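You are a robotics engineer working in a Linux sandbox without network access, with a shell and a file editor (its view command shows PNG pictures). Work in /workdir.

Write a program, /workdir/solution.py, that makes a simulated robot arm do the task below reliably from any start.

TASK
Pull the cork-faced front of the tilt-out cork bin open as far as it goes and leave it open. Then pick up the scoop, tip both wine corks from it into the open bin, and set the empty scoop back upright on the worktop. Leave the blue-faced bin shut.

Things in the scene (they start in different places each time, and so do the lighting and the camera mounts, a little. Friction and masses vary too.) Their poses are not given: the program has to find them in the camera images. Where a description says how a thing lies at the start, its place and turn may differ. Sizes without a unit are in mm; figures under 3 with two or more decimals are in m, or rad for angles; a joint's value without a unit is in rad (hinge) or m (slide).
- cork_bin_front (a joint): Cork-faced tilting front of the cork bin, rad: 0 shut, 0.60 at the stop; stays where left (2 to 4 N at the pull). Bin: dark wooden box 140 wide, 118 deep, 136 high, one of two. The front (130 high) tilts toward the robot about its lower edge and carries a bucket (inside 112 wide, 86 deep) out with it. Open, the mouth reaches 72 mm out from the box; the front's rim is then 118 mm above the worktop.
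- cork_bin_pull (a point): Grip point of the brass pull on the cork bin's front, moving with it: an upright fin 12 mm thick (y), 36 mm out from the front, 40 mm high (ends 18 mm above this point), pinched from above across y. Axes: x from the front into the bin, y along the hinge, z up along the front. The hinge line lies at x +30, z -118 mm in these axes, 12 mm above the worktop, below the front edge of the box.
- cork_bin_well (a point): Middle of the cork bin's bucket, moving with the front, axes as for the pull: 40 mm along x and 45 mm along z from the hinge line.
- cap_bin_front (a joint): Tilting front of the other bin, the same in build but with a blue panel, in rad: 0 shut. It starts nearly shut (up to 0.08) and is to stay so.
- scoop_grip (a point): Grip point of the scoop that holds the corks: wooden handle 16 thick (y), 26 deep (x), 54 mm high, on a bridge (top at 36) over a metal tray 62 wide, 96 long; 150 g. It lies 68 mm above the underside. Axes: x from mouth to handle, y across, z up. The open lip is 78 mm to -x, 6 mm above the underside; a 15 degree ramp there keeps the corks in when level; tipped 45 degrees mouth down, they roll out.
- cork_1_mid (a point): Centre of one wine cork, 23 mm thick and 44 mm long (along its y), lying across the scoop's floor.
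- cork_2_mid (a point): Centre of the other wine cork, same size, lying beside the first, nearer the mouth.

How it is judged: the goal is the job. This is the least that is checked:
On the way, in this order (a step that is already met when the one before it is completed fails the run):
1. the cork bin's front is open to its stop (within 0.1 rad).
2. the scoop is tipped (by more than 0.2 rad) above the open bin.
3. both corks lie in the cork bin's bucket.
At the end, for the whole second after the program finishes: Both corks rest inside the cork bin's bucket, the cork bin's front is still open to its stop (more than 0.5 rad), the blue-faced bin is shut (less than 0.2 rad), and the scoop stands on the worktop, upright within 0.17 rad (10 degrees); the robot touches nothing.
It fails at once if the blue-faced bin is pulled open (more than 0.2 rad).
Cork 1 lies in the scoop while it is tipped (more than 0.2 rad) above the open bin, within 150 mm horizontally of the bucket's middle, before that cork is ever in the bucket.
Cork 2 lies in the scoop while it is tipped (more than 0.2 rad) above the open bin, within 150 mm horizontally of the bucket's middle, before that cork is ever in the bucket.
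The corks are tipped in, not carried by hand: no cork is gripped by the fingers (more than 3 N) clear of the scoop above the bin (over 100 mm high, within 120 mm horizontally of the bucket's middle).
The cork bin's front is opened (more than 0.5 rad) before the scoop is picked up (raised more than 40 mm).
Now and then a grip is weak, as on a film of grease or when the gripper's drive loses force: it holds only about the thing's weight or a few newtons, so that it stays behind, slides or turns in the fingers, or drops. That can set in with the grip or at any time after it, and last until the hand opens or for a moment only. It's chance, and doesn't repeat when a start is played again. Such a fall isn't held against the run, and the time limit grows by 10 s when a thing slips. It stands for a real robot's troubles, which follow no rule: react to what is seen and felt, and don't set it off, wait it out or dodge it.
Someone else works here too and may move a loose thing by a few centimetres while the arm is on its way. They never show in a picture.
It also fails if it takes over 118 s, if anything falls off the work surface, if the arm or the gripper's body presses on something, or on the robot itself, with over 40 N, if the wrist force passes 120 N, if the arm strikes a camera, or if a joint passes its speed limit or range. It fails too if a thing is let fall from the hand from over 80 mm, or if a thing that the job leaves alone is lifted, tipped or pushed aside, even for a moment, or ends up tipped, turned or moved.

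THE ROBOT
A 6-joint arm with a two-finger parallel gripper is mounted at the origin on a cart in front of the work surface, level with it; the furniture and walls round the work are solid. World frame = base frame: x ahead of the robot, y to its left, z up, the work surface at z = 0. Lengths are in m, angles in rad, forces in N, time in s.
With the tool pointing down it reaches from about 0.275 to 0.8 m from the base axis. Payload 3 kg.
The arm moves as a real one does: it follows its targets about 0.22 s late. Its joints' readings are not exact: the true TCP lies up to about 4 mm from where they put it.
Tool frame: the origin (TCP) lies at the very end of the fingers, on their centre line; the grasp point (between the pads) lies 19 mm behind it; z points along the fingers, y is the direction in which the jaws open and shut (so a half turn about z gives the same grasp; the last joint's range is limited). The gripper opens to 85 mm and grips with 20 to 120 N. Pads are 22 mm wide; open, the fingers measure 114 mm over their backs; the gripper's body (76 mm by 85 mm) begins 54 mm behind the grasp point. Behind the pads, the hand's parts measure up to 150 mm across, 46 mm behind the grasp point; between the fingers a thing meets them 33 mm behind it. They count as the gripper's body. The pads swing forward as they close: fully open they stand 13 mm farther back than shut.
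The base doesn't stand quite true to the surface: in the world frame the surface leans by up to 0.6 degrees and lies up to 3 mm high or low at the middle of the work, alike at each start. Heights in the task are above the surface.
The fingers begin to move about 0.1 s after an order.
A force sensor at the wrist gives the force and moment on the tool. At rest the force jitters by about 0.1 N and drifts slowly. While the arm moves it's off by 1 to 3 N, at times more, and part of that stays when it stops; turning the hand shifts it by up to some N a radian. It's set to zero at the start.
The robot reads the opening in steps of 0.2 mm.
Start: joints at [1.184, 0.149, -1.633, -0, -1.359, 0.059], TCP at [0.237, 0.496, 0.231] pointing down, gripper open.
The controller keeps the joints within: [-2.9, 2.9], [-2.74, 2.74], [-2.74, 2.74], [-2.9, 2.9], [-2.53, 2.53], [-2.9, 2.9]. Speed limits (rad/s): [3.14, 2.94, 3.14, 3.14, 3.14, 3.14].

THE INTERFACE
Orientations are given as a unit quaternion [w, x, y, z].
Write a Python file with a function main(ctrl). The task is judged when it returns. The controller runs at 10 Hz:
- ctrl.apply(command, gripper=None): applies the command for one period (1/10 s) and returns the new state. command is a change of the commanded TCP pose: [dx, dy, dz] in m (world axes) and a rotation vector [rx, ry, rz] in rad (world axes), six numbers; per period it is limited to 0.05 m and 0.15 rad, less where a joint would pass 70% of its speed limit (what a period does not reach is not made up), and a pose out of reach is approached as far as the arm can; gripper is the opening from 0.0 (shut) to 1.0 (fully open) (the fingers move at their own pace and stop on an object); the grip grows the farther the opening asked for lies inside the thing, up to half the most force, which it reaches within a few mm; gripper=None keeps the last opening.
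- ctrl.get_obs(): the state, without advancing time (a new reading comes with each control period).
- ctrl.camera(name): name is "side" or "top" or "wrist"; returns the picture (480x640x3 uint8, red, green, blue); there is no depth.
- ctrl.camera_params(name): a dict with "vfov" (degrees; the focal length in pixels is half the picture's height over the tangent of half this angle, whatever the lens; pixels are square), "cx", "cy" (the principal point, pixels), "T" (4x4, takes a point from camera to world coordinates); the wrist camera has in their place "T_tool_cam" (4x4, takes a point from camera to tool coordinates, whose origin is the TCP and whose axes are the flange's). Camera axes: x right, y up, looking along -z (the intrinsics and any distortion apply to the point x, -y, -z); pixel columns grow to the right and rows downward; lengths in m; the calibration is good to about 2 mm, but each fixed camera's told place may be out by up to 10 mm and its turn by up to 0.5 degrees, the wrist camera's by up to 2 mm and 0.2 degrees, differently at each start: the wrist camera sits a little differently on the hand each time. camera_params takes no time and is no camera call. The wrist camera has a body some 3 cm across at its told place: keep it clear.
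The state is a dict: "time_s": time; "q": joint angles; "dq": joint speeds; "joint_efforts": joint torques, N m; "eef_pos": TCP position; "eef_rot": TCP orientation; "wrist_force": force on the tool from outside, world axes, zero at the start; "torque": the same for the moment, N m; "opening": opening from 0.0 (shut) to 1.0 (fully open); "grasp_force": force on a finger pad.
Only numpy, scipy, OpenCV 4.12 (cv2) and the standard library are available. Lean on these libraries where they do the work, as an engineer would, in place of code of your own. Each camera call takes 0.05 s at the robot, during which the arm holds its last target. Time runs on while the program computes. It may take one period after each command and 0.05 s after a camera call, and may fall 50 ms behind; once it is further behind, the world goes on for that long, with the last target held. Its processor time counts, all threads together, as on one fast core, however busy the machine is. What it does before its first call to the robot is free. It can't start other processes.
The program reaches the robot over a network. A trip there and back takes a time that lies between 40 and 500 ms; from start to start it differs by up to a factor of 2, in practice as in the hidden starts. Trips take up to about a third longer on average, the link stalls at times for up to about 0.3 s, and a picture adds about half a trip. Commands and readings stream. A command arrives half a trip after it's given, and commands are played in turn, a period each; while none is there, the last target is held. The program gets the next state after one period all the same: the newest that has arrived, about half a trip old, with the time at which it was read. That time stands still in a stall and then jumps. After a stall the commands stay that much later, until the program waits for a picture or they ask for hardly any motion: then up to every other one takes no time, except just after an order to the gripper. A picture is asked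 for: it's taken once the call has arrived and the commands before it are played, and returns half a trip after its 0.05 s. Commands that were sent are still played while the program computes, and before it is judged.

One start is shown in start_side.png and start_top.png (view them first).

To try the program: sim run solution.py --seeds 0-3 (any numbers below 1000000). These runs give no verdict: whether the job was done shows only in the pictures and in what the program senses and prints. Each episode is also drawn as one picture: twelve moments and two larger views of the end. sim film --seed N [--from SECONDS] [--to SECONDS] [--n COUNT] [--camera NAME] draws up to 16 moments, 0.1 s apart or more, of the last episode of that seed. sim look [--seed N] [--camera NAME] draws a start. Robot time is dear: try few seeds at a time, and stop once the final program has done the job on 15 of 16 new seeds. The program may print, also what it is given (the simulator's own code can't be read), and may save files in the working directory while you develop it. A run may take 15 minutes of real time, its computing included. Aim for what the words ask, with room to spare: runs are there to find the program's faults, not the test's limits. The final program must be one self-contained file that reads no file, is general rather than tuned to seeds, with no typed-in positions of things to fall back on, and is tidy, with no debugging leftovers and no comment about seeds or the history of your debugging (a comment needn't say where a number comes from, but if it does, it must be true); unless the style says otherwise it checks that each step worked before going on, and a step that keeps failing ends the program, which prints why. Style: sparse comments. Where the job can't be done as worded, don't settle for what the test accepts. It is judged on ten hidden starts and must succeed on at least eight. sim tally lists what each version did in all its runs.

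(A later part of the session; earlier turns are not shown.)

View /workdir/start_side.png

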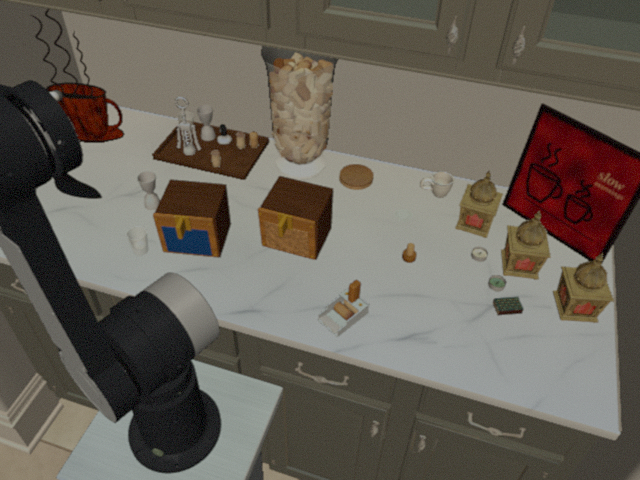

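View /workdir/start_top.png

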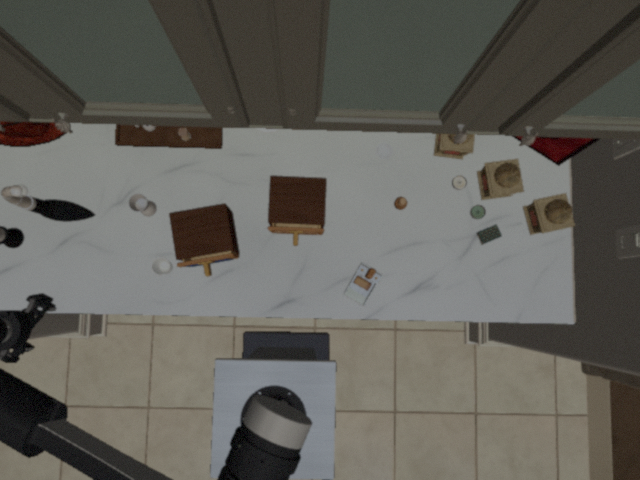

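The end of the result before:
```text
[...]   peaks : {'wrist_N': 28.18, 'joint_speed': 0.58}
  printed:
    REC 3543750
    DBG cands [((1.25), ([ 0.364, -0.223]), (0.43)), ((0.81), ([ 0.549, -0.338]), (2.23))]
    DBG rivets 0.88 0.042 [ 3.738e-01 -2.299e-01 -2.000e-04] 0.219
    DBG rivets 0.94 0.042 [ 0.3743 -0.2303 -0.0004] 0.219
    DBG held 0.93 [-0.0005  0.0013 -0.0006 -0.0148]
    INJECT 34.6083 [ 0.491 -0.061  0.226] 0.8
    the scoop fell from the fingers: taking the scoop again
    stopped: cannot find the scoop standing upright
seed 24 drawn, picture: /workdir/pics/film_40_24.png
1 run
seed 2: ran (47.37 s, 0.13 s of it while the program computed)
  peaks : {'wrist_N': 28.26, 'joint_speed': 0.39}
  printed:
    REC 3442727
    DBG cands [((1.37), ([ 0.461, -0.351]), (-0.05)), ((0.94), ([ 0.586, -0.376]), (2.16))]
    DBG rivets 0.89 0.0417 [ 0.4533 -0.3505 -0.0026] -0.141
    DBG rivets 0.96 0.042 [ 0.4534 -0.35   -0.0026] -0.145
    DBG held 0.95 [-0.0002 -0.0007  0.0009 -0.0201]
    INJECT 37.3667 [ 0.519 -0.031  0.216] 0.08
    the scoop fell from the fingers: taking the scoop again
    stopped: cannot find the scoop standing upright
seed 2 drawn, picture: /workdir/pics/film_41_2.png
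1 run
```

```bash
cd /workdir; for p in 21:3566825 23:3406211 24:3543750 2:3442727; do cp d/run_${p#*:}.pkl d/drop${p%:*}.pkl; done; python3 -c "
import pickle
from mont import *
out=[]
for s in (21,23,24,2):
    S=pickle.load(open(f'd/drop{s}.pkl','rb'))[2];out+=[cv2.convertScaleAbs(x[2][:,:,::-1],alpha=1.3) for x in S[-3:]]
cv2.imwrite('m.png',mont(out,3))"
```

View /workdir/m.png

View /workdir/pics/film_37_21.png

View /workdir/pics/film_40_24.png

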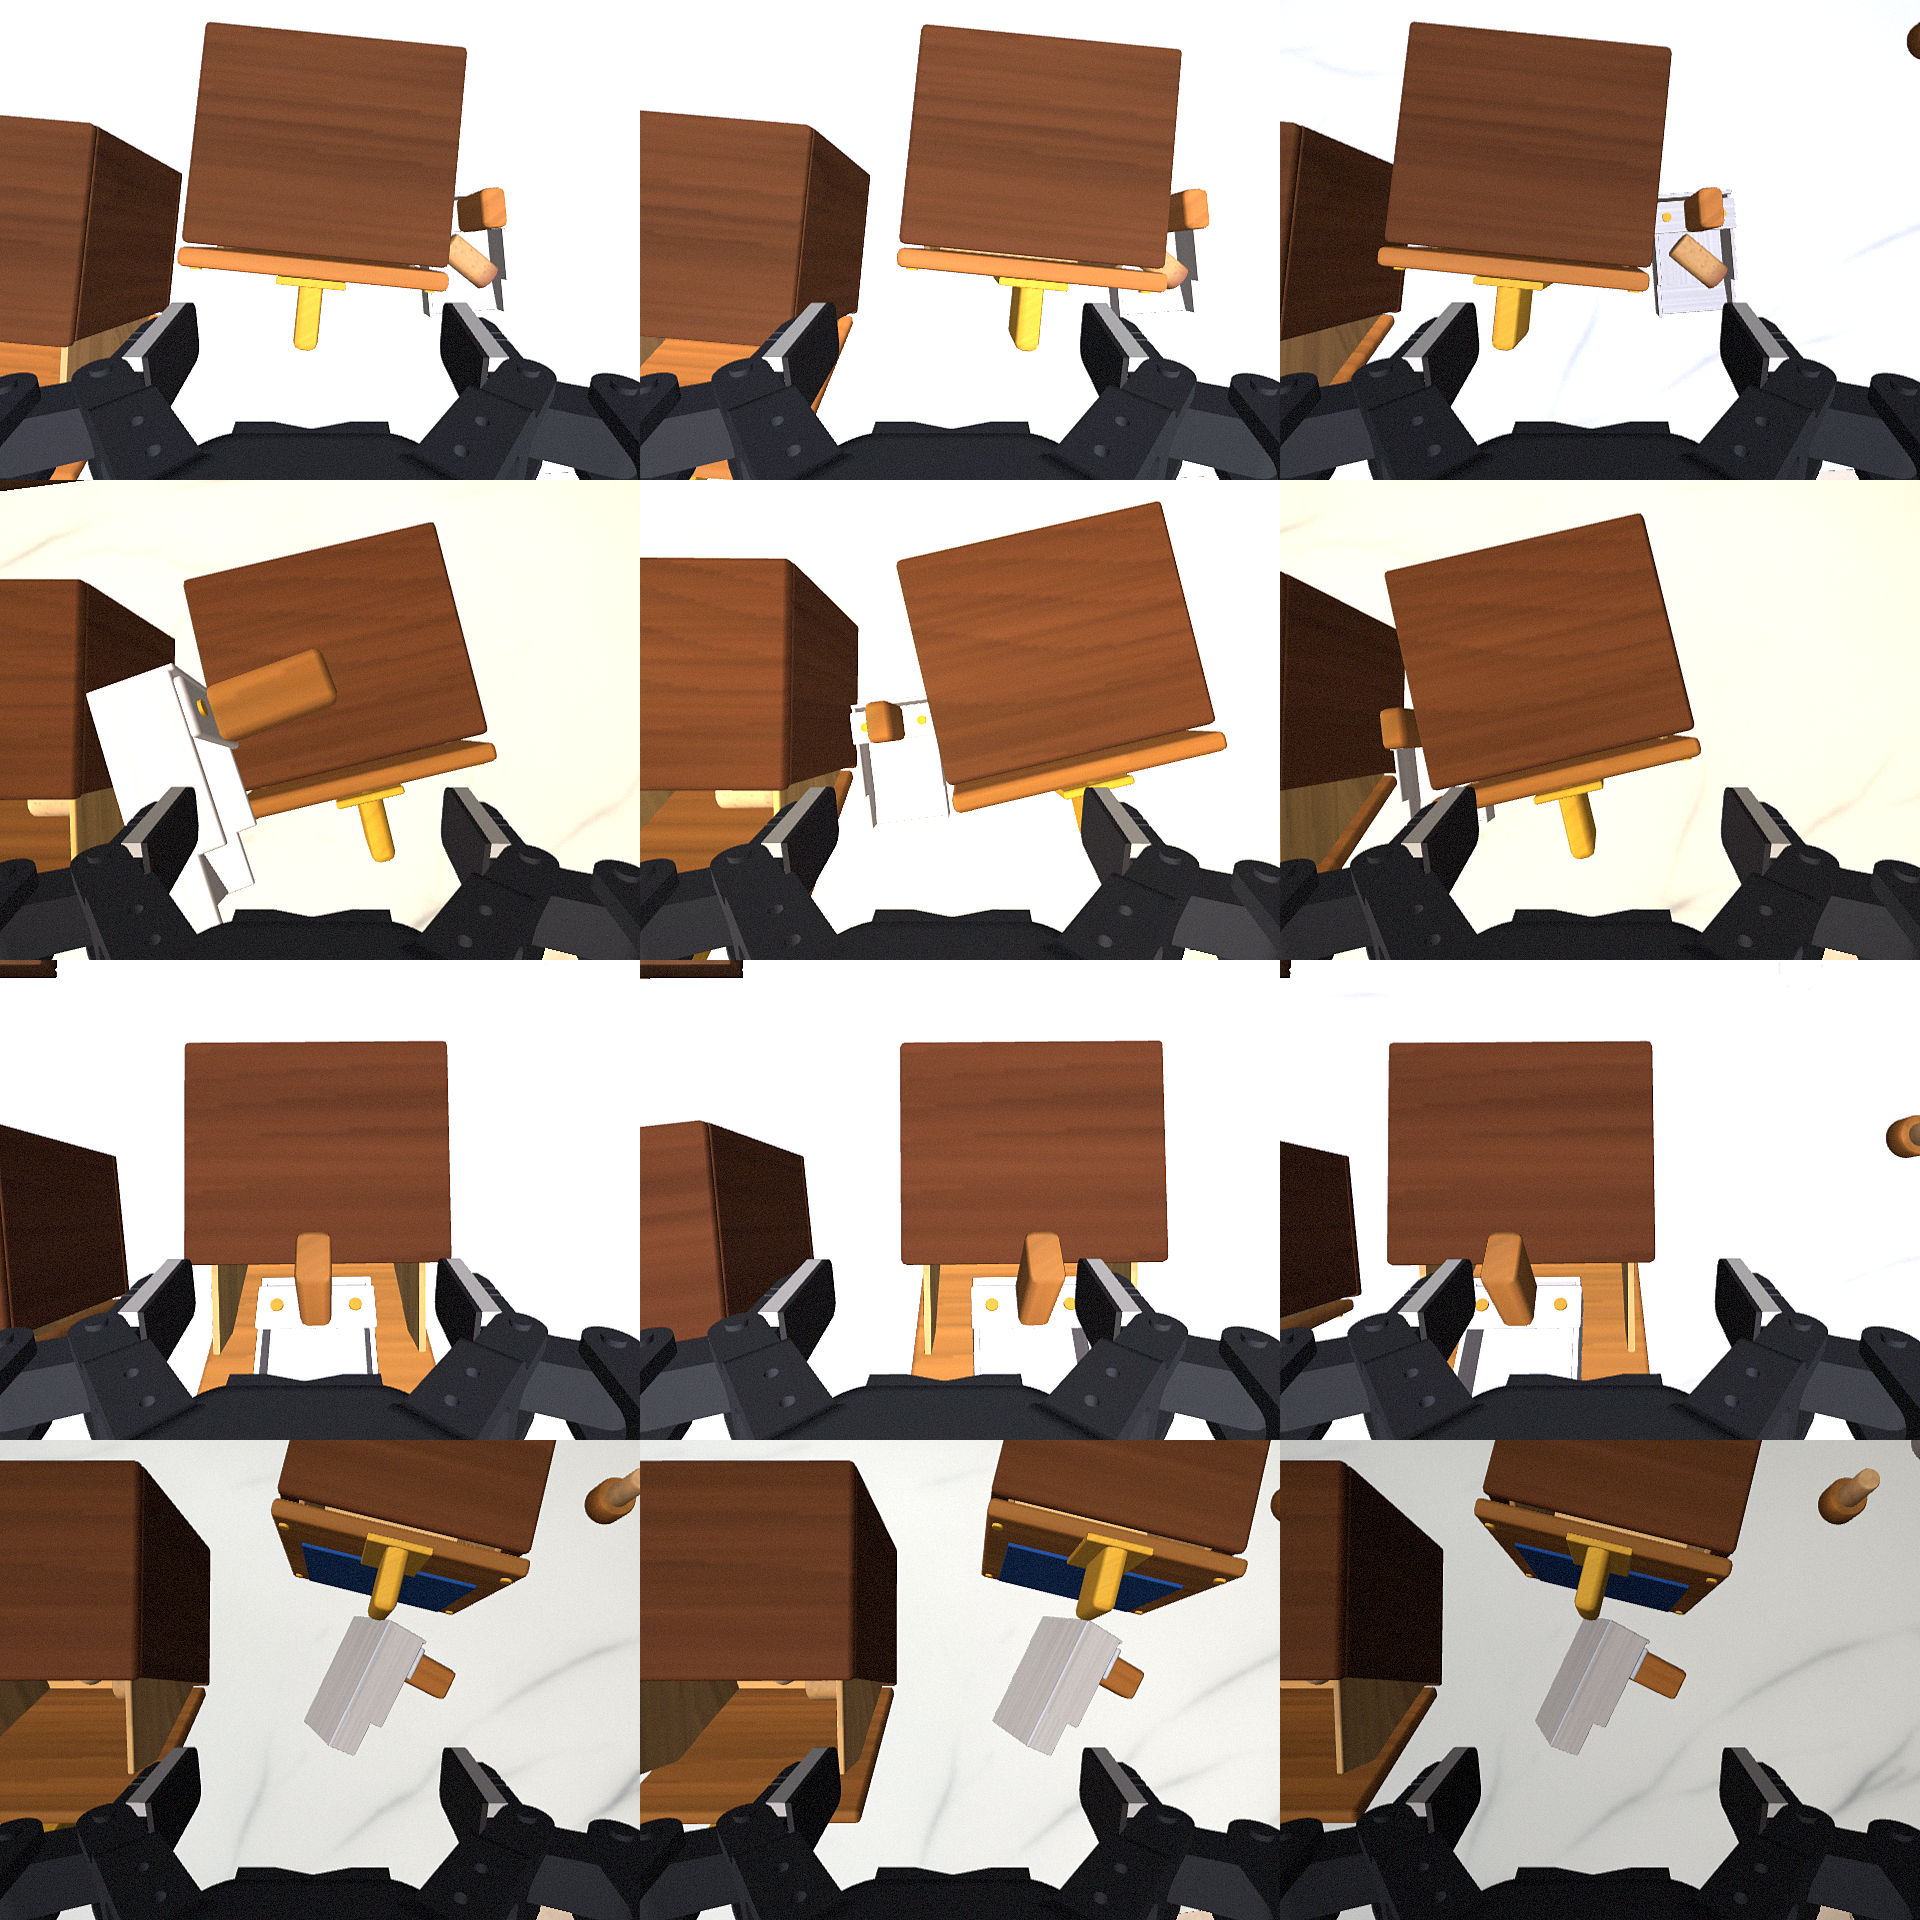

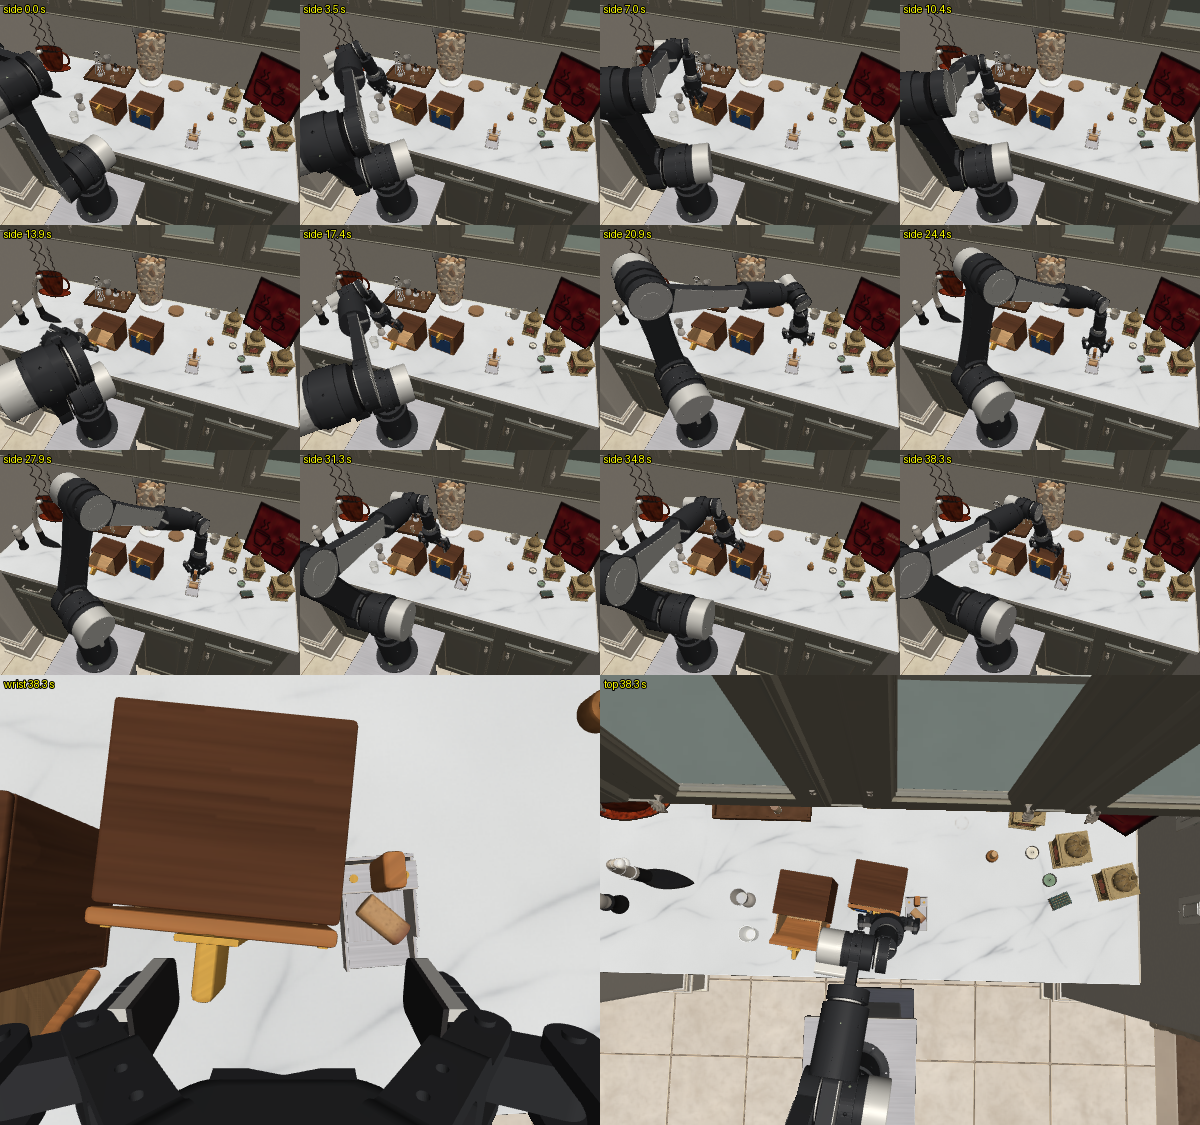

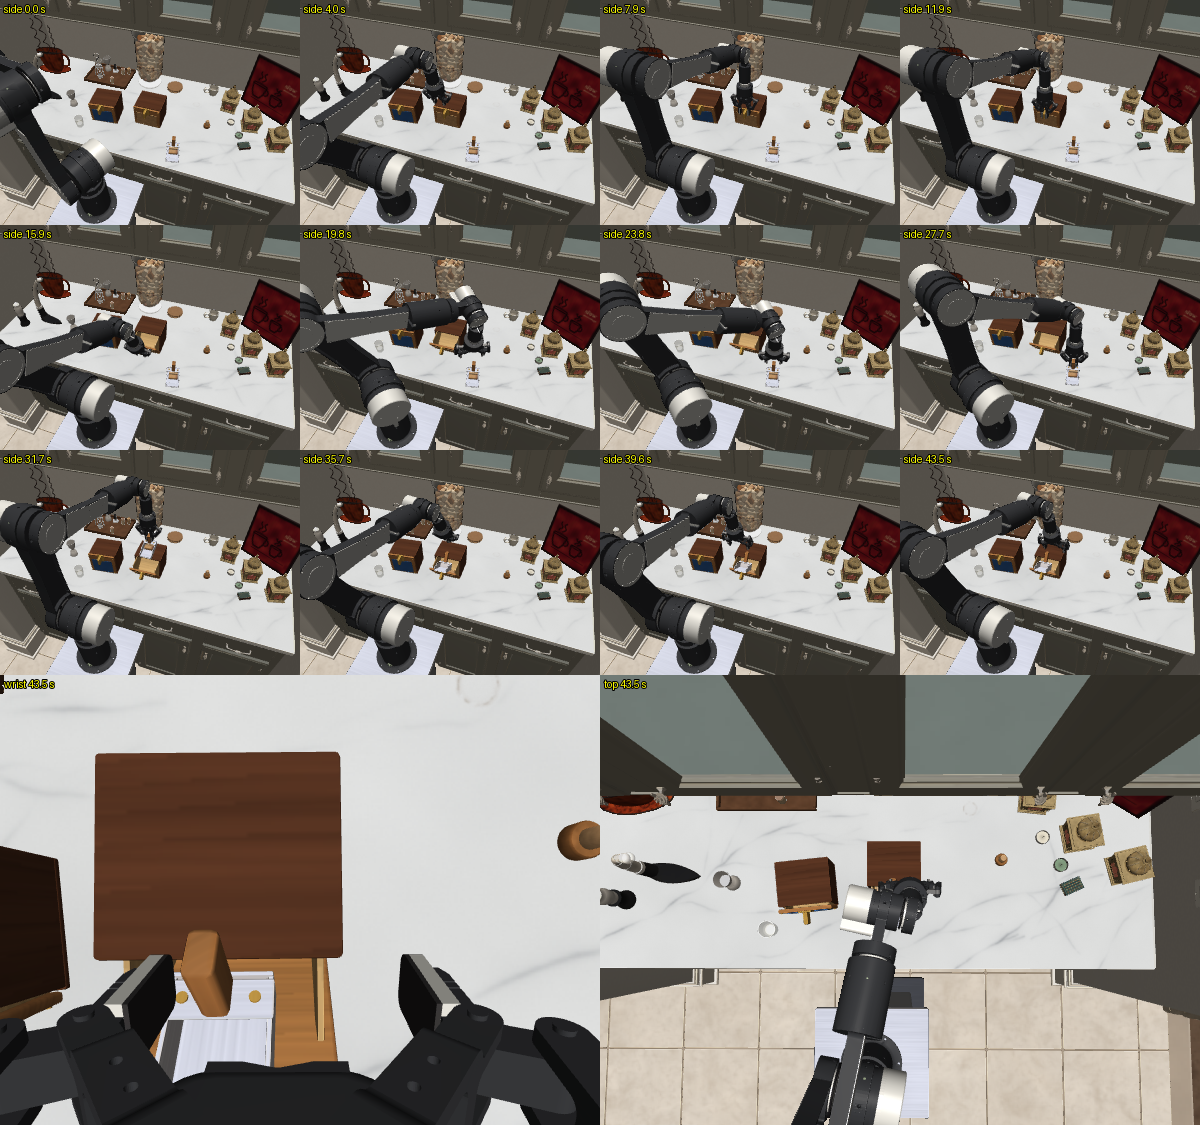

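```bash
cd /workdir; cp solution.py v1.py; python3 - <<'E'
s=open('solution.py').read()
a=s.index("def find_rivets");b=s.index("def held_scoop")
s=s[:a]+'''def locate_scoop(view, guess):
    """The scoop's pose near a guess, from the two brass rivets on its bridge."""
    found = []
    for (left, area), (right, other) in itertools.permutations(blobs(view.rich, 15, 500), 2):
        width = 2 * np.sqrt(max(area, other) / np.pi)
        if not (4.8 < np.linalg.norm(left - right) / width < 8 and 0.6 < area / other < 1.67):
            continue
        ends = view.on_plane([left, right], 0)
        across = ends[0] - ends[1]
        middle = view.camera.p + (ends.mean(0) - view.camera.p) * RIVET_SPAN / np.linalg.norm(across)
        scoop = pose(*middle, np.arctan2(-across[0], across[1])) * BRIDGE.inv()
        if np.cos(scoop.yaw - guess.yaw) < 0 or np.linalg.norm((scoop.p - guess.p)[:2]) > 0.2 or not -0.015 < scoop.p[2] < 0.16:
            continue
        if not on_worktop(scoop):
            turned = [scoop * BRIDGE * pose(tip=tip) * BRIDGE.inv() for tip in np.arange(-1.1, 1.11, 0.04)]
            scoop = max(turned, key=lambda s: view.contrast(s(HANDLE)) + view.share(view.warm, [s(HANDLE)])
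                        - view.share(view.warm, [s(TRAY_FLOOR)], [s(HANDLE)]))
        fittings = [scoop(part) for part in [HANDLE] + RIVETS]
        found.append((view.share(view.warm, fittings) - view.share(view.sat > 0.23, [scoop(BRIDGE_TOP)], fittings), scoop))
        print("DBG rivets", round(found[-1][0], 2), scoop.p.round(4), scoop.R.as_euler("ZYX").round(2))
    fit, scoop = max(found, key=lambda f: f[0], default=(0, None))
    return scoop if fit > 0.55 else None


def on_worktop(scoop):
    return scoop.p[2] < 0.015


'''+s[b:]
a=s.index("RIVETS = np");b=s.index("TRAY =")
s=s[:a]+'''BRIDGE = pose(z=0.037)
BRIDGE_TOP = block((-10, 10), (-30, 30), [36])
RIVET_SPAN = 0.042
RIVETS = [BRIDGE(np.c_[0.0033 * CIRCLE + [0, side * RIVET_SPAN / 2], np.zeros(len(CIRCLE))]) for side in (-1, 1)]
TRAY_FLOOR = block((-76, 18), (-30, 30), (2, 18))
FRONT_CORK = np.array([[x - 23, y, z + 13.5] for x, z in 11.5 * CIRCLE for y in (-22, 22)]) / 1000
CORK_SIZE = np.array([0.044, 0.023])
'''+s[b:]
a=s.index("def cork_at");b=s.index("# The hand frame")
s=s[:a]+'''def lattice(*spans):
    return block(*[np.linspace(low, high, int((high - low) / 12) + 2) for low, high in spans])


CIRCLE = np.array([[np.cos(a), np.sin(a)] for a in np.arange(12) * np.pi / 6])

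'''+s[b:]
s=s.replace("    corks = [cork_at(-23)]\n\n","").replace("[scoop(part) for part in [HANDLE] + corks]","[scoop(HANDLE), scoop(FRONT_CORK)]")
s=s.replace("TRAY = block((-78, 18), (-31, 31), (0, 33))\n","SCOOP_BULK = block((-88, 28), (-42, 42), (0, 90))\nSCOOP_BERTH = block((-100, 45), (-60, 60), (0, 10))\n")
s=s.replace("WRIST = np","""HAND_SHAPE = np.vstack([lattice((-12, 12), (-38, 38), (0, 25)), lattice((-14, 14), (-48, 48), (30, 50)),
                        lattice((-20, 20), (-72, 72), (60, 95)), lattice((-38, 38), (-43, 43), (73, 110)),
                        lattice((50, 84), (-19, 19), (125, 140))])
WRIST = np""").replace("CARRY_Z = 0.17","SEARCH_Z = 0.27\nCARRY_Z = 0.178")
s=s.replace('''    def share(self, layer, parts):
        drawn, window = self.cut(parts)
        return float((drawn * layer[window]).sum() / max(drawn.sum(), 1))
''','''    def share(self, layer, parts, behind=()):
        drawn, window = self.cut(parts, 0, behind)
        return float((drawn * layer[window]).sum() / max(drawn.sum(), 1))

    def contrast(self, part):
        """How much of a part's outline lies on edges in the picture."""
        drawn, window = self.cut([part], 3)
        outline, edges = (cv2.morphologyEx(layer, cv2.MORPH_GRADIENT, np.ones((3, 3), np.uint8))
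                          for layer in (drawn, np.log(self.value[window] + 0.05) - self.sat[window]))
        return float((outline * np.minimum(edges / 0.25, 1)).sum() / max(outline.sum(), 1))
''').replace("        self.hue, self.sat = hue, sat\n","        self.sat = sat\n")
s=s.replace("pose(v[0], v[1], v[2] + RIVETS[0, 2], tip=v[3]) * pose(z=-RIVETS[0, 2])","BRIDGE * pose(*v[:3], tip=v[3]) * BRIDGE.inv()").replace("[scoop(head) for head in RIVET_HEADS]","[scoop(rivet) for rivet in RIVETS]")
s=s.replace("    if fit < 0.8:\n","    if fit < 0.9:\n").replace("np.arange(-0.6, 0.5, 0.15))","np.arange(-0.6, 0.5, 0.2))")
a=s.index("def free_spot");b=s.index("def cork_area")
s=s[:a]+'''def free_spots(top, near, ignore=()):
    """Places for the scoop on bare worktop, the closest first."""
    shade = cv2.medianBlur(np.uint8(np.clip(top.value, 0, 1.25) * 200), 61) / 200
    taken = (top.sat > 0.15) | (top.value < 0.6) | (np.abs(top.value - shade) > 0.15)
    if top.share(taken, [near(TRAY_FLOOR)], ignore) < 0.03:
        yield near
    for shift in sorted(itertools.product(np.arange(-6, 3) * 0.015, np.arange(-6, 7) * 0.015, [0]), key=np.linalg.norm):
        if top.share(taken, [near.shifted(shift)(SCOOP_BERTH)], ignore) < 0.01:
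            yield near.shifted(shift)


def lying_corks(view, tolerance):
    """Poses (y along the cork) of the cork-shaped things lying on the worktop."""
    found = []
    for outline in cv2.findContours(view.warm.astype(np.uint8), cv2.RETR_EXTERNAL, cv2.CHAIN_APPROX_SIMPLE)[0]:
        flat = np.float32(view.on_plane(outline, CORK_SIZE[1] / 2)[:, :2] * 1000)
        (x, y), (a, b), turn = cv2.minAreaRect(flat)
        size = np.array([max(a, b), min(a, b)]) / 1000
        if np.abs(size - CORK_SIZE).max() < tolerance and size[0] > 1.5 * size[1] and cv2.contourArea(flat) > 0.8 * a * b:
            yaw = (turn + (90 if a > b else 0) + 90) % 180 - 90
            found.append(pose(x / 1000, y / 1000, 0, np.radians(yaw)))
    return found


'''+s[b:]
s=s[:s.index("class Job:")]+'''class Job:
    def __init__(self, robot):
        self.robot = robot
        self.box = self.blue = self.scoop = self.home = None
        self.grip = self.pouring_grip = self.last_firm = None
        self.first_top = self.empty_bucket = None
        self.loaded = True
        self.faltered = False

    def run(self):
        guesses = self.survey()
        self.open_bin()
        self.find_scoop([guess * pose(y=aside) for aside in (0, 0.05, -0.05) for guess in guesses[:2]], TRAVEL_Z)
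        self.choose_home(self.first_top, self.scoop, [guesses[0](SCOOP_BULK)])
        for _ in range(6):
            try:
                self.pick_up()
                if self.loaded and self.grip is self.pouring_grip:
                    self.pour()
                self.put_down()
            except Slip as slip:
                print(f"{slip}; taking the scoop again")
                self.recover()
                continue
            if not self.loaded:
                if self.bin_is_filled():
                    return
        raise Failure("the scoop was not emptied and put back in six tries")

    def survey(self):
        for _ in range(3):
            self.first_top, side = self.robot.look("top"), self.robot.look("side")
            bins, guesses = find_bins(self.first_top, side), scoop_candidates(self.first_top, side)
            if bins and guesses:
                self.box, self.blue = bins
                return guesses
        raise Failure("cannot find the two bins and the scoop")

    def travel(self, goal, gap=None, height=TRAVEL_Z):
        """Take the hand to a goal over everything on the worktop."""
        way = [cleared(end.at_height(height - 0.015)) for end in (self.robot.target, goal) if end.p[2] < height - 0.02]
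        self.robot.move(*way, cleared(goal), speed=0.35, turn=0.9, gap=gap)

    def room(self, hand):
        """The least distance from the hand to the bins."""
        points, least = hand(HAND_SHAPE), np.inf
        for box, angle in ((self.box, STOP), (self.blue, 0.05)):
            front = front_of(box, angle)
            for frame, part in ((box, BOX), (front, FRONT), (front, FIN), (front, BUCKET)):
                local = frame.inv()(points)
                least = min(least, np.maximum(part.min(0) - local, local - part.max(0)).max(1).min())
        return least

    def measure_bin(self):
        for back, tip in ((0.05, 0.3), (0.075, 0.45), (0.03, 0.3)):
            self.travel(self.box * pose(-back, 0, 0.22, tip=tip), 0.05)
            view = self.robot.look()
            box = fit_lid(view, self.box)
            self.box = box or self.box
            angle = box and front_angle(view, box)
            if angle is not None:
                return angle
        raise Failure("cannot make out the cork bin from close by")

    def look_into_bin(self):
        self.travel(self.box * pose(-0.095, 0, TRAVEL_Z, tip=0.35), 0.07)
        return self.robot.look()

    def open_bin(self):
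        angle = self.measure_bin()
        for pinch in (9, 12, 15, 18):
            self.pull_front(angle, pinch)
            view = self.look_into_bin()
            angle = front_angle(view, self.box)
            if angle is None:
                angle = self.measure_bin()
            if angle > OPEN:
                self.empty_bucket = self.empty_bucket or view
                return
        raise Failure(f"the cork bin's front stays at {angle:.2f} rad")

    def pull_front(self, angle, pinch):
        """Swing the front to its stop with a light pinch, so that the pads give before the wrist is overloaded."""
        robot, box = self.robot, self.box
        grip = roomy_grip(pose(-0.034, 0, 0.121), front_of(box, STOP))
        start = front_of(box, angle) * grip
        robot.move(cleared(start * pose(z=0.045)), gap=PULL_GAP)
        robot.settle()
        if robot.move(start, speed=0.06, until=robot.pressed(15)):
            robot.settle()
            gap = FIN_THICKNESS - pinch / PINCH_RATE
            robot.jaws(gap)
            for _ in range(3):
                lack = pinch - robot.squeeze
                print("DBG pinch", round(gap, 5), round(robot.gap, 4), round(robot.squeeze, 1), robot.force.round(1))
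                if abs(lack) < 5:
                    break
                gap = np.clip(gap - lack / PINCH_RATE, FIN_THICKNESS - 0.0007, FIN_THICKNESS + 0.0003)
                robot.tick(gap=gap)
                robot.wait(0.8)
            arc = [front_of(box, a) * grip for a in np.linspace(angle, STOP + 0.025, 12)]
            robot.move(*arc, turn=0.22, until=robot.pressed(60))
            robot.wait(0.4)
            robot.jaws(PULL_GAP)
        robot.move(robot.target * pose(z=0.05), speed=0.15)

    def find_scoop(self, guesses, height):
        for guess in guesses:
            self.travel(pose(*guess.p[:2], height, guess.yaw) * pose(-0.04, tip=0.3), STROKE, height)
            self.scoop = locate_scoop(self.robot.look(), guess)
            if self.scoop:
                return
        raise Failure("cannot find the scoop with its handle up")

    def choose_home(self, top, near, ignore=()):
        spots = (spot for spot in free_spots(top, near, ignore) if self.room(spot * self.pouring_grip) > 0.008)
        self.home = next(spots, near)
        print("DBG spot", (self.home.p - near.p).round(3), round(self.room(self.home * self.pouring_grip), 3))

    def pouring(self, tip):
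        """The scoop's pose with its lip just over the back of the bin's mouth."""
        return self.box * pose(-0.016, 0, 0.16 - 0.018 * tip, tip=tip) * LIP.inv()

    @cached_property
    def pouring_grip(self):
        grip = roomy_grip(HANDLE_GRIP, self.pouring(POUR_TIP))
        return leaning(HANDLE_GRIP, 0.08) if overreach(self.pouring(0.12) * grip) > 0 else grip

    def rescue_grip(self):
        """A grip for a scoop that is on, in or close beside a bin."""
        def merit(option):
            z, turn, lean = option
            grip = leaning(pose(z=z, yaw=turn), lean)
            hand = self.scoop * grip
            cramped = max(0.25 - np.linalg.norm(hand(WRIST) - SHOULDER), 0)
            awkward = 0.1 * z + 0.001 * abs(turn) + 0.003 * abs(lean) + 0.004 * hand.slant
            return min(self.room(hand), 0.01) - overreach(hand.shifted([0, 0, 0.02])) - overreach(self.home * grip) - cramped - awkward

        turns = (0, np.pi / 2, -np.pi / 2) if on_worktop(self.scoop) else (0,)
        z, turn, lean = max(itertools.product((0.07, 0.08, 0.09), turns, np.linspace(-0.75, 0.75, 11)), key=merit)
        grip = leaning(pose(z=z, yaw=turn), lean)
        print("DBG rescue", z, turn, lean, self.room(self.scoop * grip), overreach(self.scoop * grip))
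        if self.room(self.scoop * grip) < 0 or overreach(self.scoop * grip) > 0.01:
            raise Failure("the scoop lies where the hand cannot get at it")
        return grip

    def lost(self):
        return self.robot.gap < 0.011

    def carry(self, *hands, **pace):
        robot = self.robot
        jammed = robot.pressed(60)

        def trouble():
            if robot.squeeze > FIRM and not self.lost():
                self.last_firm = robot.hand
            else:
                self.faltered = True
            return self.lost() or jammed()

        if not robot.move(*hands, until=trouble, **pace):
            raise Slip("the scoop fell from the fingers") if self.lost() else Failure("the scoop is caught on something")

    def climb_from(self, spot):
        """Hand poses from just above a spot up to carrying height, out from under the cabinets."""
        low = spot.shifted([0, 0, 0.02]) * self.grip
        out = low.shifted([-overreach(low.shifted([0, 0, 0.05])), 0, 0.012])
        high = pose(*spot.p[:2], CARRY_Z, spot.yaw, CARRY_TIP) * self.grip
        return [low, out, cleared(out.shifted([0, 0, 0.03])), cleared(high)]

    def check_grip(self):
        """Measure how the scoop lies in the hand; True if it has not moved there."""
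        view = self.robot.look()
        if self.lost():
            raise Slip("the scoop slid out of the fingers")
        seen = held_scoop(view, self.grip) if abs(self.grip.yaw) < 0.1 else None
        unmoved = seen is self.grip
        self.grip, self.faltered = seen or self.grip, False
        return unmoved

    def in_the_clear(self):
        return on_worktop(self.scoop) and self.room(self.scoop * self.pouring_grip) > 0.003

    def approach(self):
        """Look again from above the scoop until it is where it was last seen."""
        for _ in range(4):
            expected = self.scoop
            if self.in_the_clear():
                self.robot.move(expected * HOVER, gap=HANDLE_GAP)
                self.scoop = locate_scoop(self.robot.look(), expected)
            else:
                self.scoop = None
            if self.scoop is None:
                self.find_scoop([expected * pose(y=aside) for aside in (0, 0.05, -0.05)],
                                TRAVEL_Z if on_worktop(expected) else SEARCH_Z)
            if np.linalg.norm(self.scoop.p - expected.p) < 0.01:
                return
        raise Failure("the scoop does not stay in one place")

    def pick_up(self):
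        robot = self.robot
        self.approach()
        plain = self.in_the_clear()
        self.grip = self.pouring_grip if plain else self.rescue_grip()
        hand = self.last_firm = self.scoop * self.grip
        if not plain or robot.target.p[2] > TRAVEL_Z - 0.02:
            self.travel(hand * pose(z=0.05), HANDLE_GAP, max(robot.target.p[2], TRAVEL_Z))
        if not robot.move(hand * pose(z=0.012), hand, speed=0.07, until=robot.pressed(12)):
            robot.move(hand * pose(z=0.05))
            raise Slip("the fingers met something on the way down")
        robot.settle()
        robot.jaws(0)
        if self.lost() or robot.gap > (0.019 if plain else 0.032):
            raise Slip("the fingers missed the handle")
        self.carry(self.climb_from(self.scoop)[0], speed=0.08)
        if plain and not (self.check_grip() and robot.squeeze > FIRM):
            self.touch_down(self.scoop, 0.002, 2)
            raise Slip("the grip is weak")
        self.carry(*self.climb_from(self.scoop)[1:], speed=0.25 if plain else 0.1)

    def pour(self):
        def hands(*tips):
            return [cleared(self.pouring(tip) * self.grip) for tip in tips]

        def above():
            return cleared(self.pouring(CARRY_TIP).at_height(CARRY_Z) * self.grip)

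        if self.faltered:
            self.check_grip()
            self.carry(self.climb_from(self.scoop)[-1])
        self.carry(above())
        self.check_grip()
        self.carry(*hands(*np.linspace(0, 0.4, 8)), turn=0.35, speed=0.1)
        self.carry(*hands(*np.linspace(0.4, POUR_TIP, 6)), turn=0.6)
        self.robot.wait(0.5)
        self.choose_home(self.robot.look("top"), self.home)
        if self.faltered or self.robot.squeeze < FIRM:
            self.check_grip()
        self.carry(*hands(*np.linspace(POUR_TIP, 0.3, 6)), above())
        if self.faltered:
            self.check_grip()
            self.carry(above())

    def put_down(self):
        self.carry(*self.climb_from(self.home)[:1:-1])
        sure = self.check_grip() and self.grip is self.pouring_grip
        self.carry(*self.climb_from(self.home)[1::-1], speed=0.15)
        if not self.touch_down(self.home, 0.0005 if sure else 0.005, 14):
            raise Failure("the scoop does not meet the worktop")
        self.let_go()
        self.robot.move(self.home * HOVER, speed=0.15, turn=0.9)
        view = self.robot.look()
        self.scoop = locate_scoop(view, self.home)
        if self.scoop is None or not on_worktop(self.scoop):
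            raise Slip("the scoop is not standing where it was put")
        share = view.share(view.warm, [self.scoop(SCOOP_LOAD)], [self.scoop(HANDLE * [1.15, 1.2, 1])] + [self.scoop(BRIDGE_TOP)])
        print("DBG empty", round(share, 3))
        self.loaded = share > 0.025

    def touch_down(self, spot, height, steps):
        """Lower the scoop to a height above a spot, then in small steps until the surface takes its weight."""
        robot = self.robot
        robot.settle()
        hanging = robot.force[2]
        robot.move(spot.shifted([0, 0, height]) * self.grip, speed=0.03, until=robot.pressed(5))
        for _ in range(steps):
            robot.wait(0.7)
            print("DBG touch", round(robot.hand.p[2], 4), round(robot.force[2] - hanging, 1))
            if robot.force[2] - hanging > 1.2 or self.lost():
                return True
            robot.tick(robot.target.shifted([0, 0, -0.0015]))
        return robot.squeeze < FIRM

    def let_go(self):
        self.robot.jaws(HANDLE_GAP)
        self.robot.move(self.robot.target * pose(z=0.02 if abs(self.grip.yaw) < 0.1 else 0.05), speed=0.15)

    def recover(self):
        spot = self.last_firm * self.grip.inv()
        if self.robot.hand.p[2] < 0.1 or not self.lost():
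            self.let_go()
        low = spot.p[2] < 0.08 and self.room(spot * self.pouring_grip) > 0
        offsets = ((0, 0), (0, 0.06), (0, -0.06), (-0.06, 0), (0, 0.12), (0, -0.12))
        self.find_scoop([spot.shifted([x, y, 0]) for x, y in offsets], TRAVEL_Z if low else SEARCH_Z)

    def bin_is_filled(self):
        """Check the bin. False if corks had missed it and are now back in the scoop."""
        view = self.look_into_bin()
        angle = front_angle(view, self.box)
        if angle is not None and angle < OPEN:
            self.open_bin()
            view = self.look_into_bin()
        seen = cork_area(self.empty_bucket, view, self.box)
        print("DBG final", angle, round(seen, 2))
        if seen > 1.45:
            return True
        strays = self.stray_corks()
        for cork in strays[:2]:
            self.return_cork(cork)
        if not strays:
            raise Failure("cannot make out both corks in the bucket, and see none on the worktop")
        self.loaded = True
        self.find_scoop([self.scoop], TRAVEL_Z)
        return False

    def stray_corks(self):
        self.travel(self.robot.start)
        self.robot.settle()
        top = self.robot.look("top")
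        spots = lying_corks(top, 0.009)
        return [cork for cork in spots if np.linalg.norm(cork.p - self.home.p) < 0.07
                or self.first_top.share(self.first_top.warm, [cork(block((-8, 8), (-15, 15), [12]))]) < 0.5]

    def return_cork(self, cork):
        """Take a cork from the worktop by its ends and lay it in the scoop."""
        robot = self.robot
        for _ in range(3):
            self.travel(cork * pose(-0.03, 0, TRAVEL_Z, tip=0.3), CORK_GAP)
            near = [c for c in lying_corks(robot.look(), 0.005) if np.linalg.norm(c.p - cork.p) < 0.08]
            if not near:
                break
            cork = min(near, key=lambda c: np.linalg.norm(c.p - cork.p))
            hand = cork.at_height(self.home.p[2] + 0.004)
            if self.room(hand) < 0.005:
                raise Failure("a cork lies too close to a bin to be picked up")
            self.travel(hand * pose(z=0.04))
            robot.move(hand, speed=0.07, until=robot.pressed(12))
            robot.settle()
            robot.jaws(CORK_SIZE[0] - 0.004)
            self.travel(self.scoop * pose(-0.048, 0, 0.05), height=TRAVEL_Z)
            if robot.gap > CORK_SIZE[0] - 0.003:
                robot.move(self.scoop * pose(-0.044, 0, 0.034), speed=0.07)
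                robot.settle()
                robot.jaws(0.052)
                return
        raise Failure("a spilled cork could not be picked up")


def main(ctrl):
    try:
        Job(Robot(ctrl)).run()
        print("Done: the bin is open, both corks are in it and the scoop is back on the worktop.")
    except Failure as failure:
        print(f"Stopped: {failure}.")
'''
s=s.replace("self.grip = self.pouring_grip = self.last_firm","self.grip = self.last_firm").replace("from dataclasses import dataclass\n","from dataclasses import dataclass\nfrom functools import cached_property\n")
s=s.replace("GRIP_Z = 0.065\nHANDLE_THICKNESS = 0.016\n","SCOOP_LOAD = block((-72, 14), (-24, 24), [14])\nHANDLE_GRIP = pose(-0.003, 0, 0.065)\n").replace("STOP = 0.6\n","STOP = 0.6\nOPEN = 0.555\n")
s=s.replace("PANEL =","BUCKET = block((0, 90), (-60, 60), (0, 100))\nPANEL =").replace("HAND_SHAPE = ","FIRM = 30\nPULL_GAP, HANDLE_GAP, CORK_GAP = 0.035, 0.052, 0.068\nHAND_SHAPE = ")
s=s.replace("        self.target = self.hand\n\n    @property\n    def hand","        self.start = self.target = self.hand\n\n    @property\n    def hand")
s=s.replace('''    def tick(self''','''    @property
    def squeeze(self):
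        return self.state["grasp_force"]

    def pressed(self, limit):
        """A test for the wrist force having changed by more than the limit."""
        before = self.force
        return lambda: np.linalg.norm(self.force - before) > limit

    def tick(self''')
s=s.replace('''            if not self.loaded:
                if self.bin_is_filled():
                    return
''','''            if not self.loaded and self.bin_is_filled():
                return
''').replace(", height=TRAVEL_Z)\n            if robot.gap",")\n            if robot.gap")
open('solution.py','w').write(s)
E
python3 -c "
from v import *
import glob
for n,g in (('drop24',pose(.49,-.06,0,-.1)),('drop23',pose(.5,.1)),('drop21',pose(.48,-.2)),('drop2',pose(.5,-.1))):
    V,S=load(n);print(n)
    for v in V[-3:]:t=time.time();print(locate_scoop(v,g) is not None,round(time.time()-t,2))
    if n=='drop24':fit_lid(V[2],find_bins(V[0],V[1])[0])
V,S=load('slip25');t=time.time();held_scoop(V[6],pose(z=.046));print(time.time()-t)
for j in (4,5,7,-2):
  t=time.time();s=locate_scoop(V[j],pose(.48,-.44,0,-.6));print(V[j].share(V[j].warm,[s(SCOOP_LOAD)],[s(HANDLE*[1.15,1.2,1]),s(BRIDGE_TOP)]),time.time()-t)
import io,contextlib
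for f in glob.glob('d/run_*'):
    V,S=load(f[2:-4])
    with contextlib.redirect_stdout(io.StringIO()): t=time.time();B=find_bins(V[0],V[1]);t=time.time()-t;b=fit_lid(V[2],B[0])
    print((B[0].p-b.p).round(3),round(B[0].yaw-b.yaw,2),round(B[1].yaw,2),round(t,2))
"
```

```text
drop24
DBG rivets -0.56 [0.5648 0.0769 0.063 ] [-0.72 -1.1   0.  ]
DBG rivets -0.65 [0.564  0.0938 0.0621] [-0.3 -1.1  0. ]
DBG rivets -0.78 [0.5405 0.1305 0.0115] [0.39 0.   0.  ]
DBG rivets 0.94 [ 0.4382 -0.0605  0.0974] [0.01 0.62 0.  ]
True 0.06
DBG rivets 0.82 [ 0.4383 -0.0606  0.0972] [ 0.01  0.62 -0.  ]
True 0.02
DBG rivets 0.82 [ 0.4385 -0.0605  0.0988] [0.01 0.62 0.  ]
True 0.02
DBG bins [np.float64(0.85), np.float64(0.9)] [0.   0.68]
DBG lid [ 0.5408 -0.0611  0.1318  0.004 ] 1.0
drop23
False 0.0
False 0.0
False 0.0
drop21
False 0.0
False 0.0
False 0.0
drop2
False 0.0
False 0.0
False 0.0
DBG held 0.93 [-0.0015  0.0009 -0.0198 -0.0199]
0.15096426010131836
DBG rivets 0.92 [ 0.4824 -0.4396 -0.003 ] [-0.37  0.    0.  ]
DBG rivets -0.39 [ 0.503  -0.3158  0.1544] [ 0.52 -0.74  0.  ]
DBG rivets -0.67 [ 0.4971 -0.3     0.1056] [-0.46 -0.94  0.  ]
DBG rivets -0.52 [ 0.4833 -0.2564  0.0146] [0.69 0.   0.  ]
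0.3415428698062897 0.051329851150512695
DBG rivets 0.95 [ 0.4823 -0.4396 -0.0025] [-0.37  0.    0.  ]
0.2973325550556183 0.019376516342163086
DBG rivets 0.95 [ 0.4829 -0.4383 -0.0025] [-0.36  0.    0.  ]
0.2874401807785034 0.018954992294311523
DBG rivets 0.91 [ 0.4831 -0.4386 -0.0024] [-0.37  0.    0.  ]
0.0 0.018793582916259766
[ 0.001 -0.001  0.001] -0.01 0.02 0.1
[ 0.001 -0.009  0.001] -0.02 0.05 0.1
[-0.008  0.     0.003] -0.02 -0.16 0.1
[0.012 0.002 0.002] -0.02 -0.37 0.1
[-0.001 -0.012  0.003] 0.01 0.21 0.1
[ 0.003 -0.004 -0.001] -0.01 -0.01 0.1
[ 0.001  0.    -0.002] -0.07 0.22 0.1
[-0.001  0.005  0.003] 0.01 -0.48 0.1
[-0.002 -0.007  0.003] 0.01 0.28 0.1
[-0.01  -0.008  0.002] 0.04 -0.07 0.09
[-0.005  0.008  0.003] 0.01 -0.06 0.09
[-0.009  0.008  0.003] -0.0 0.09 0.1
[ 0.006 -0.009 -0.002] -0.01 0.1 0.11
[ 0.009  0.001 -0.001] -0.01 0.05 0.1
[ 0.009  0.009 -0.   ] 0.0 -0.14 0.09
```

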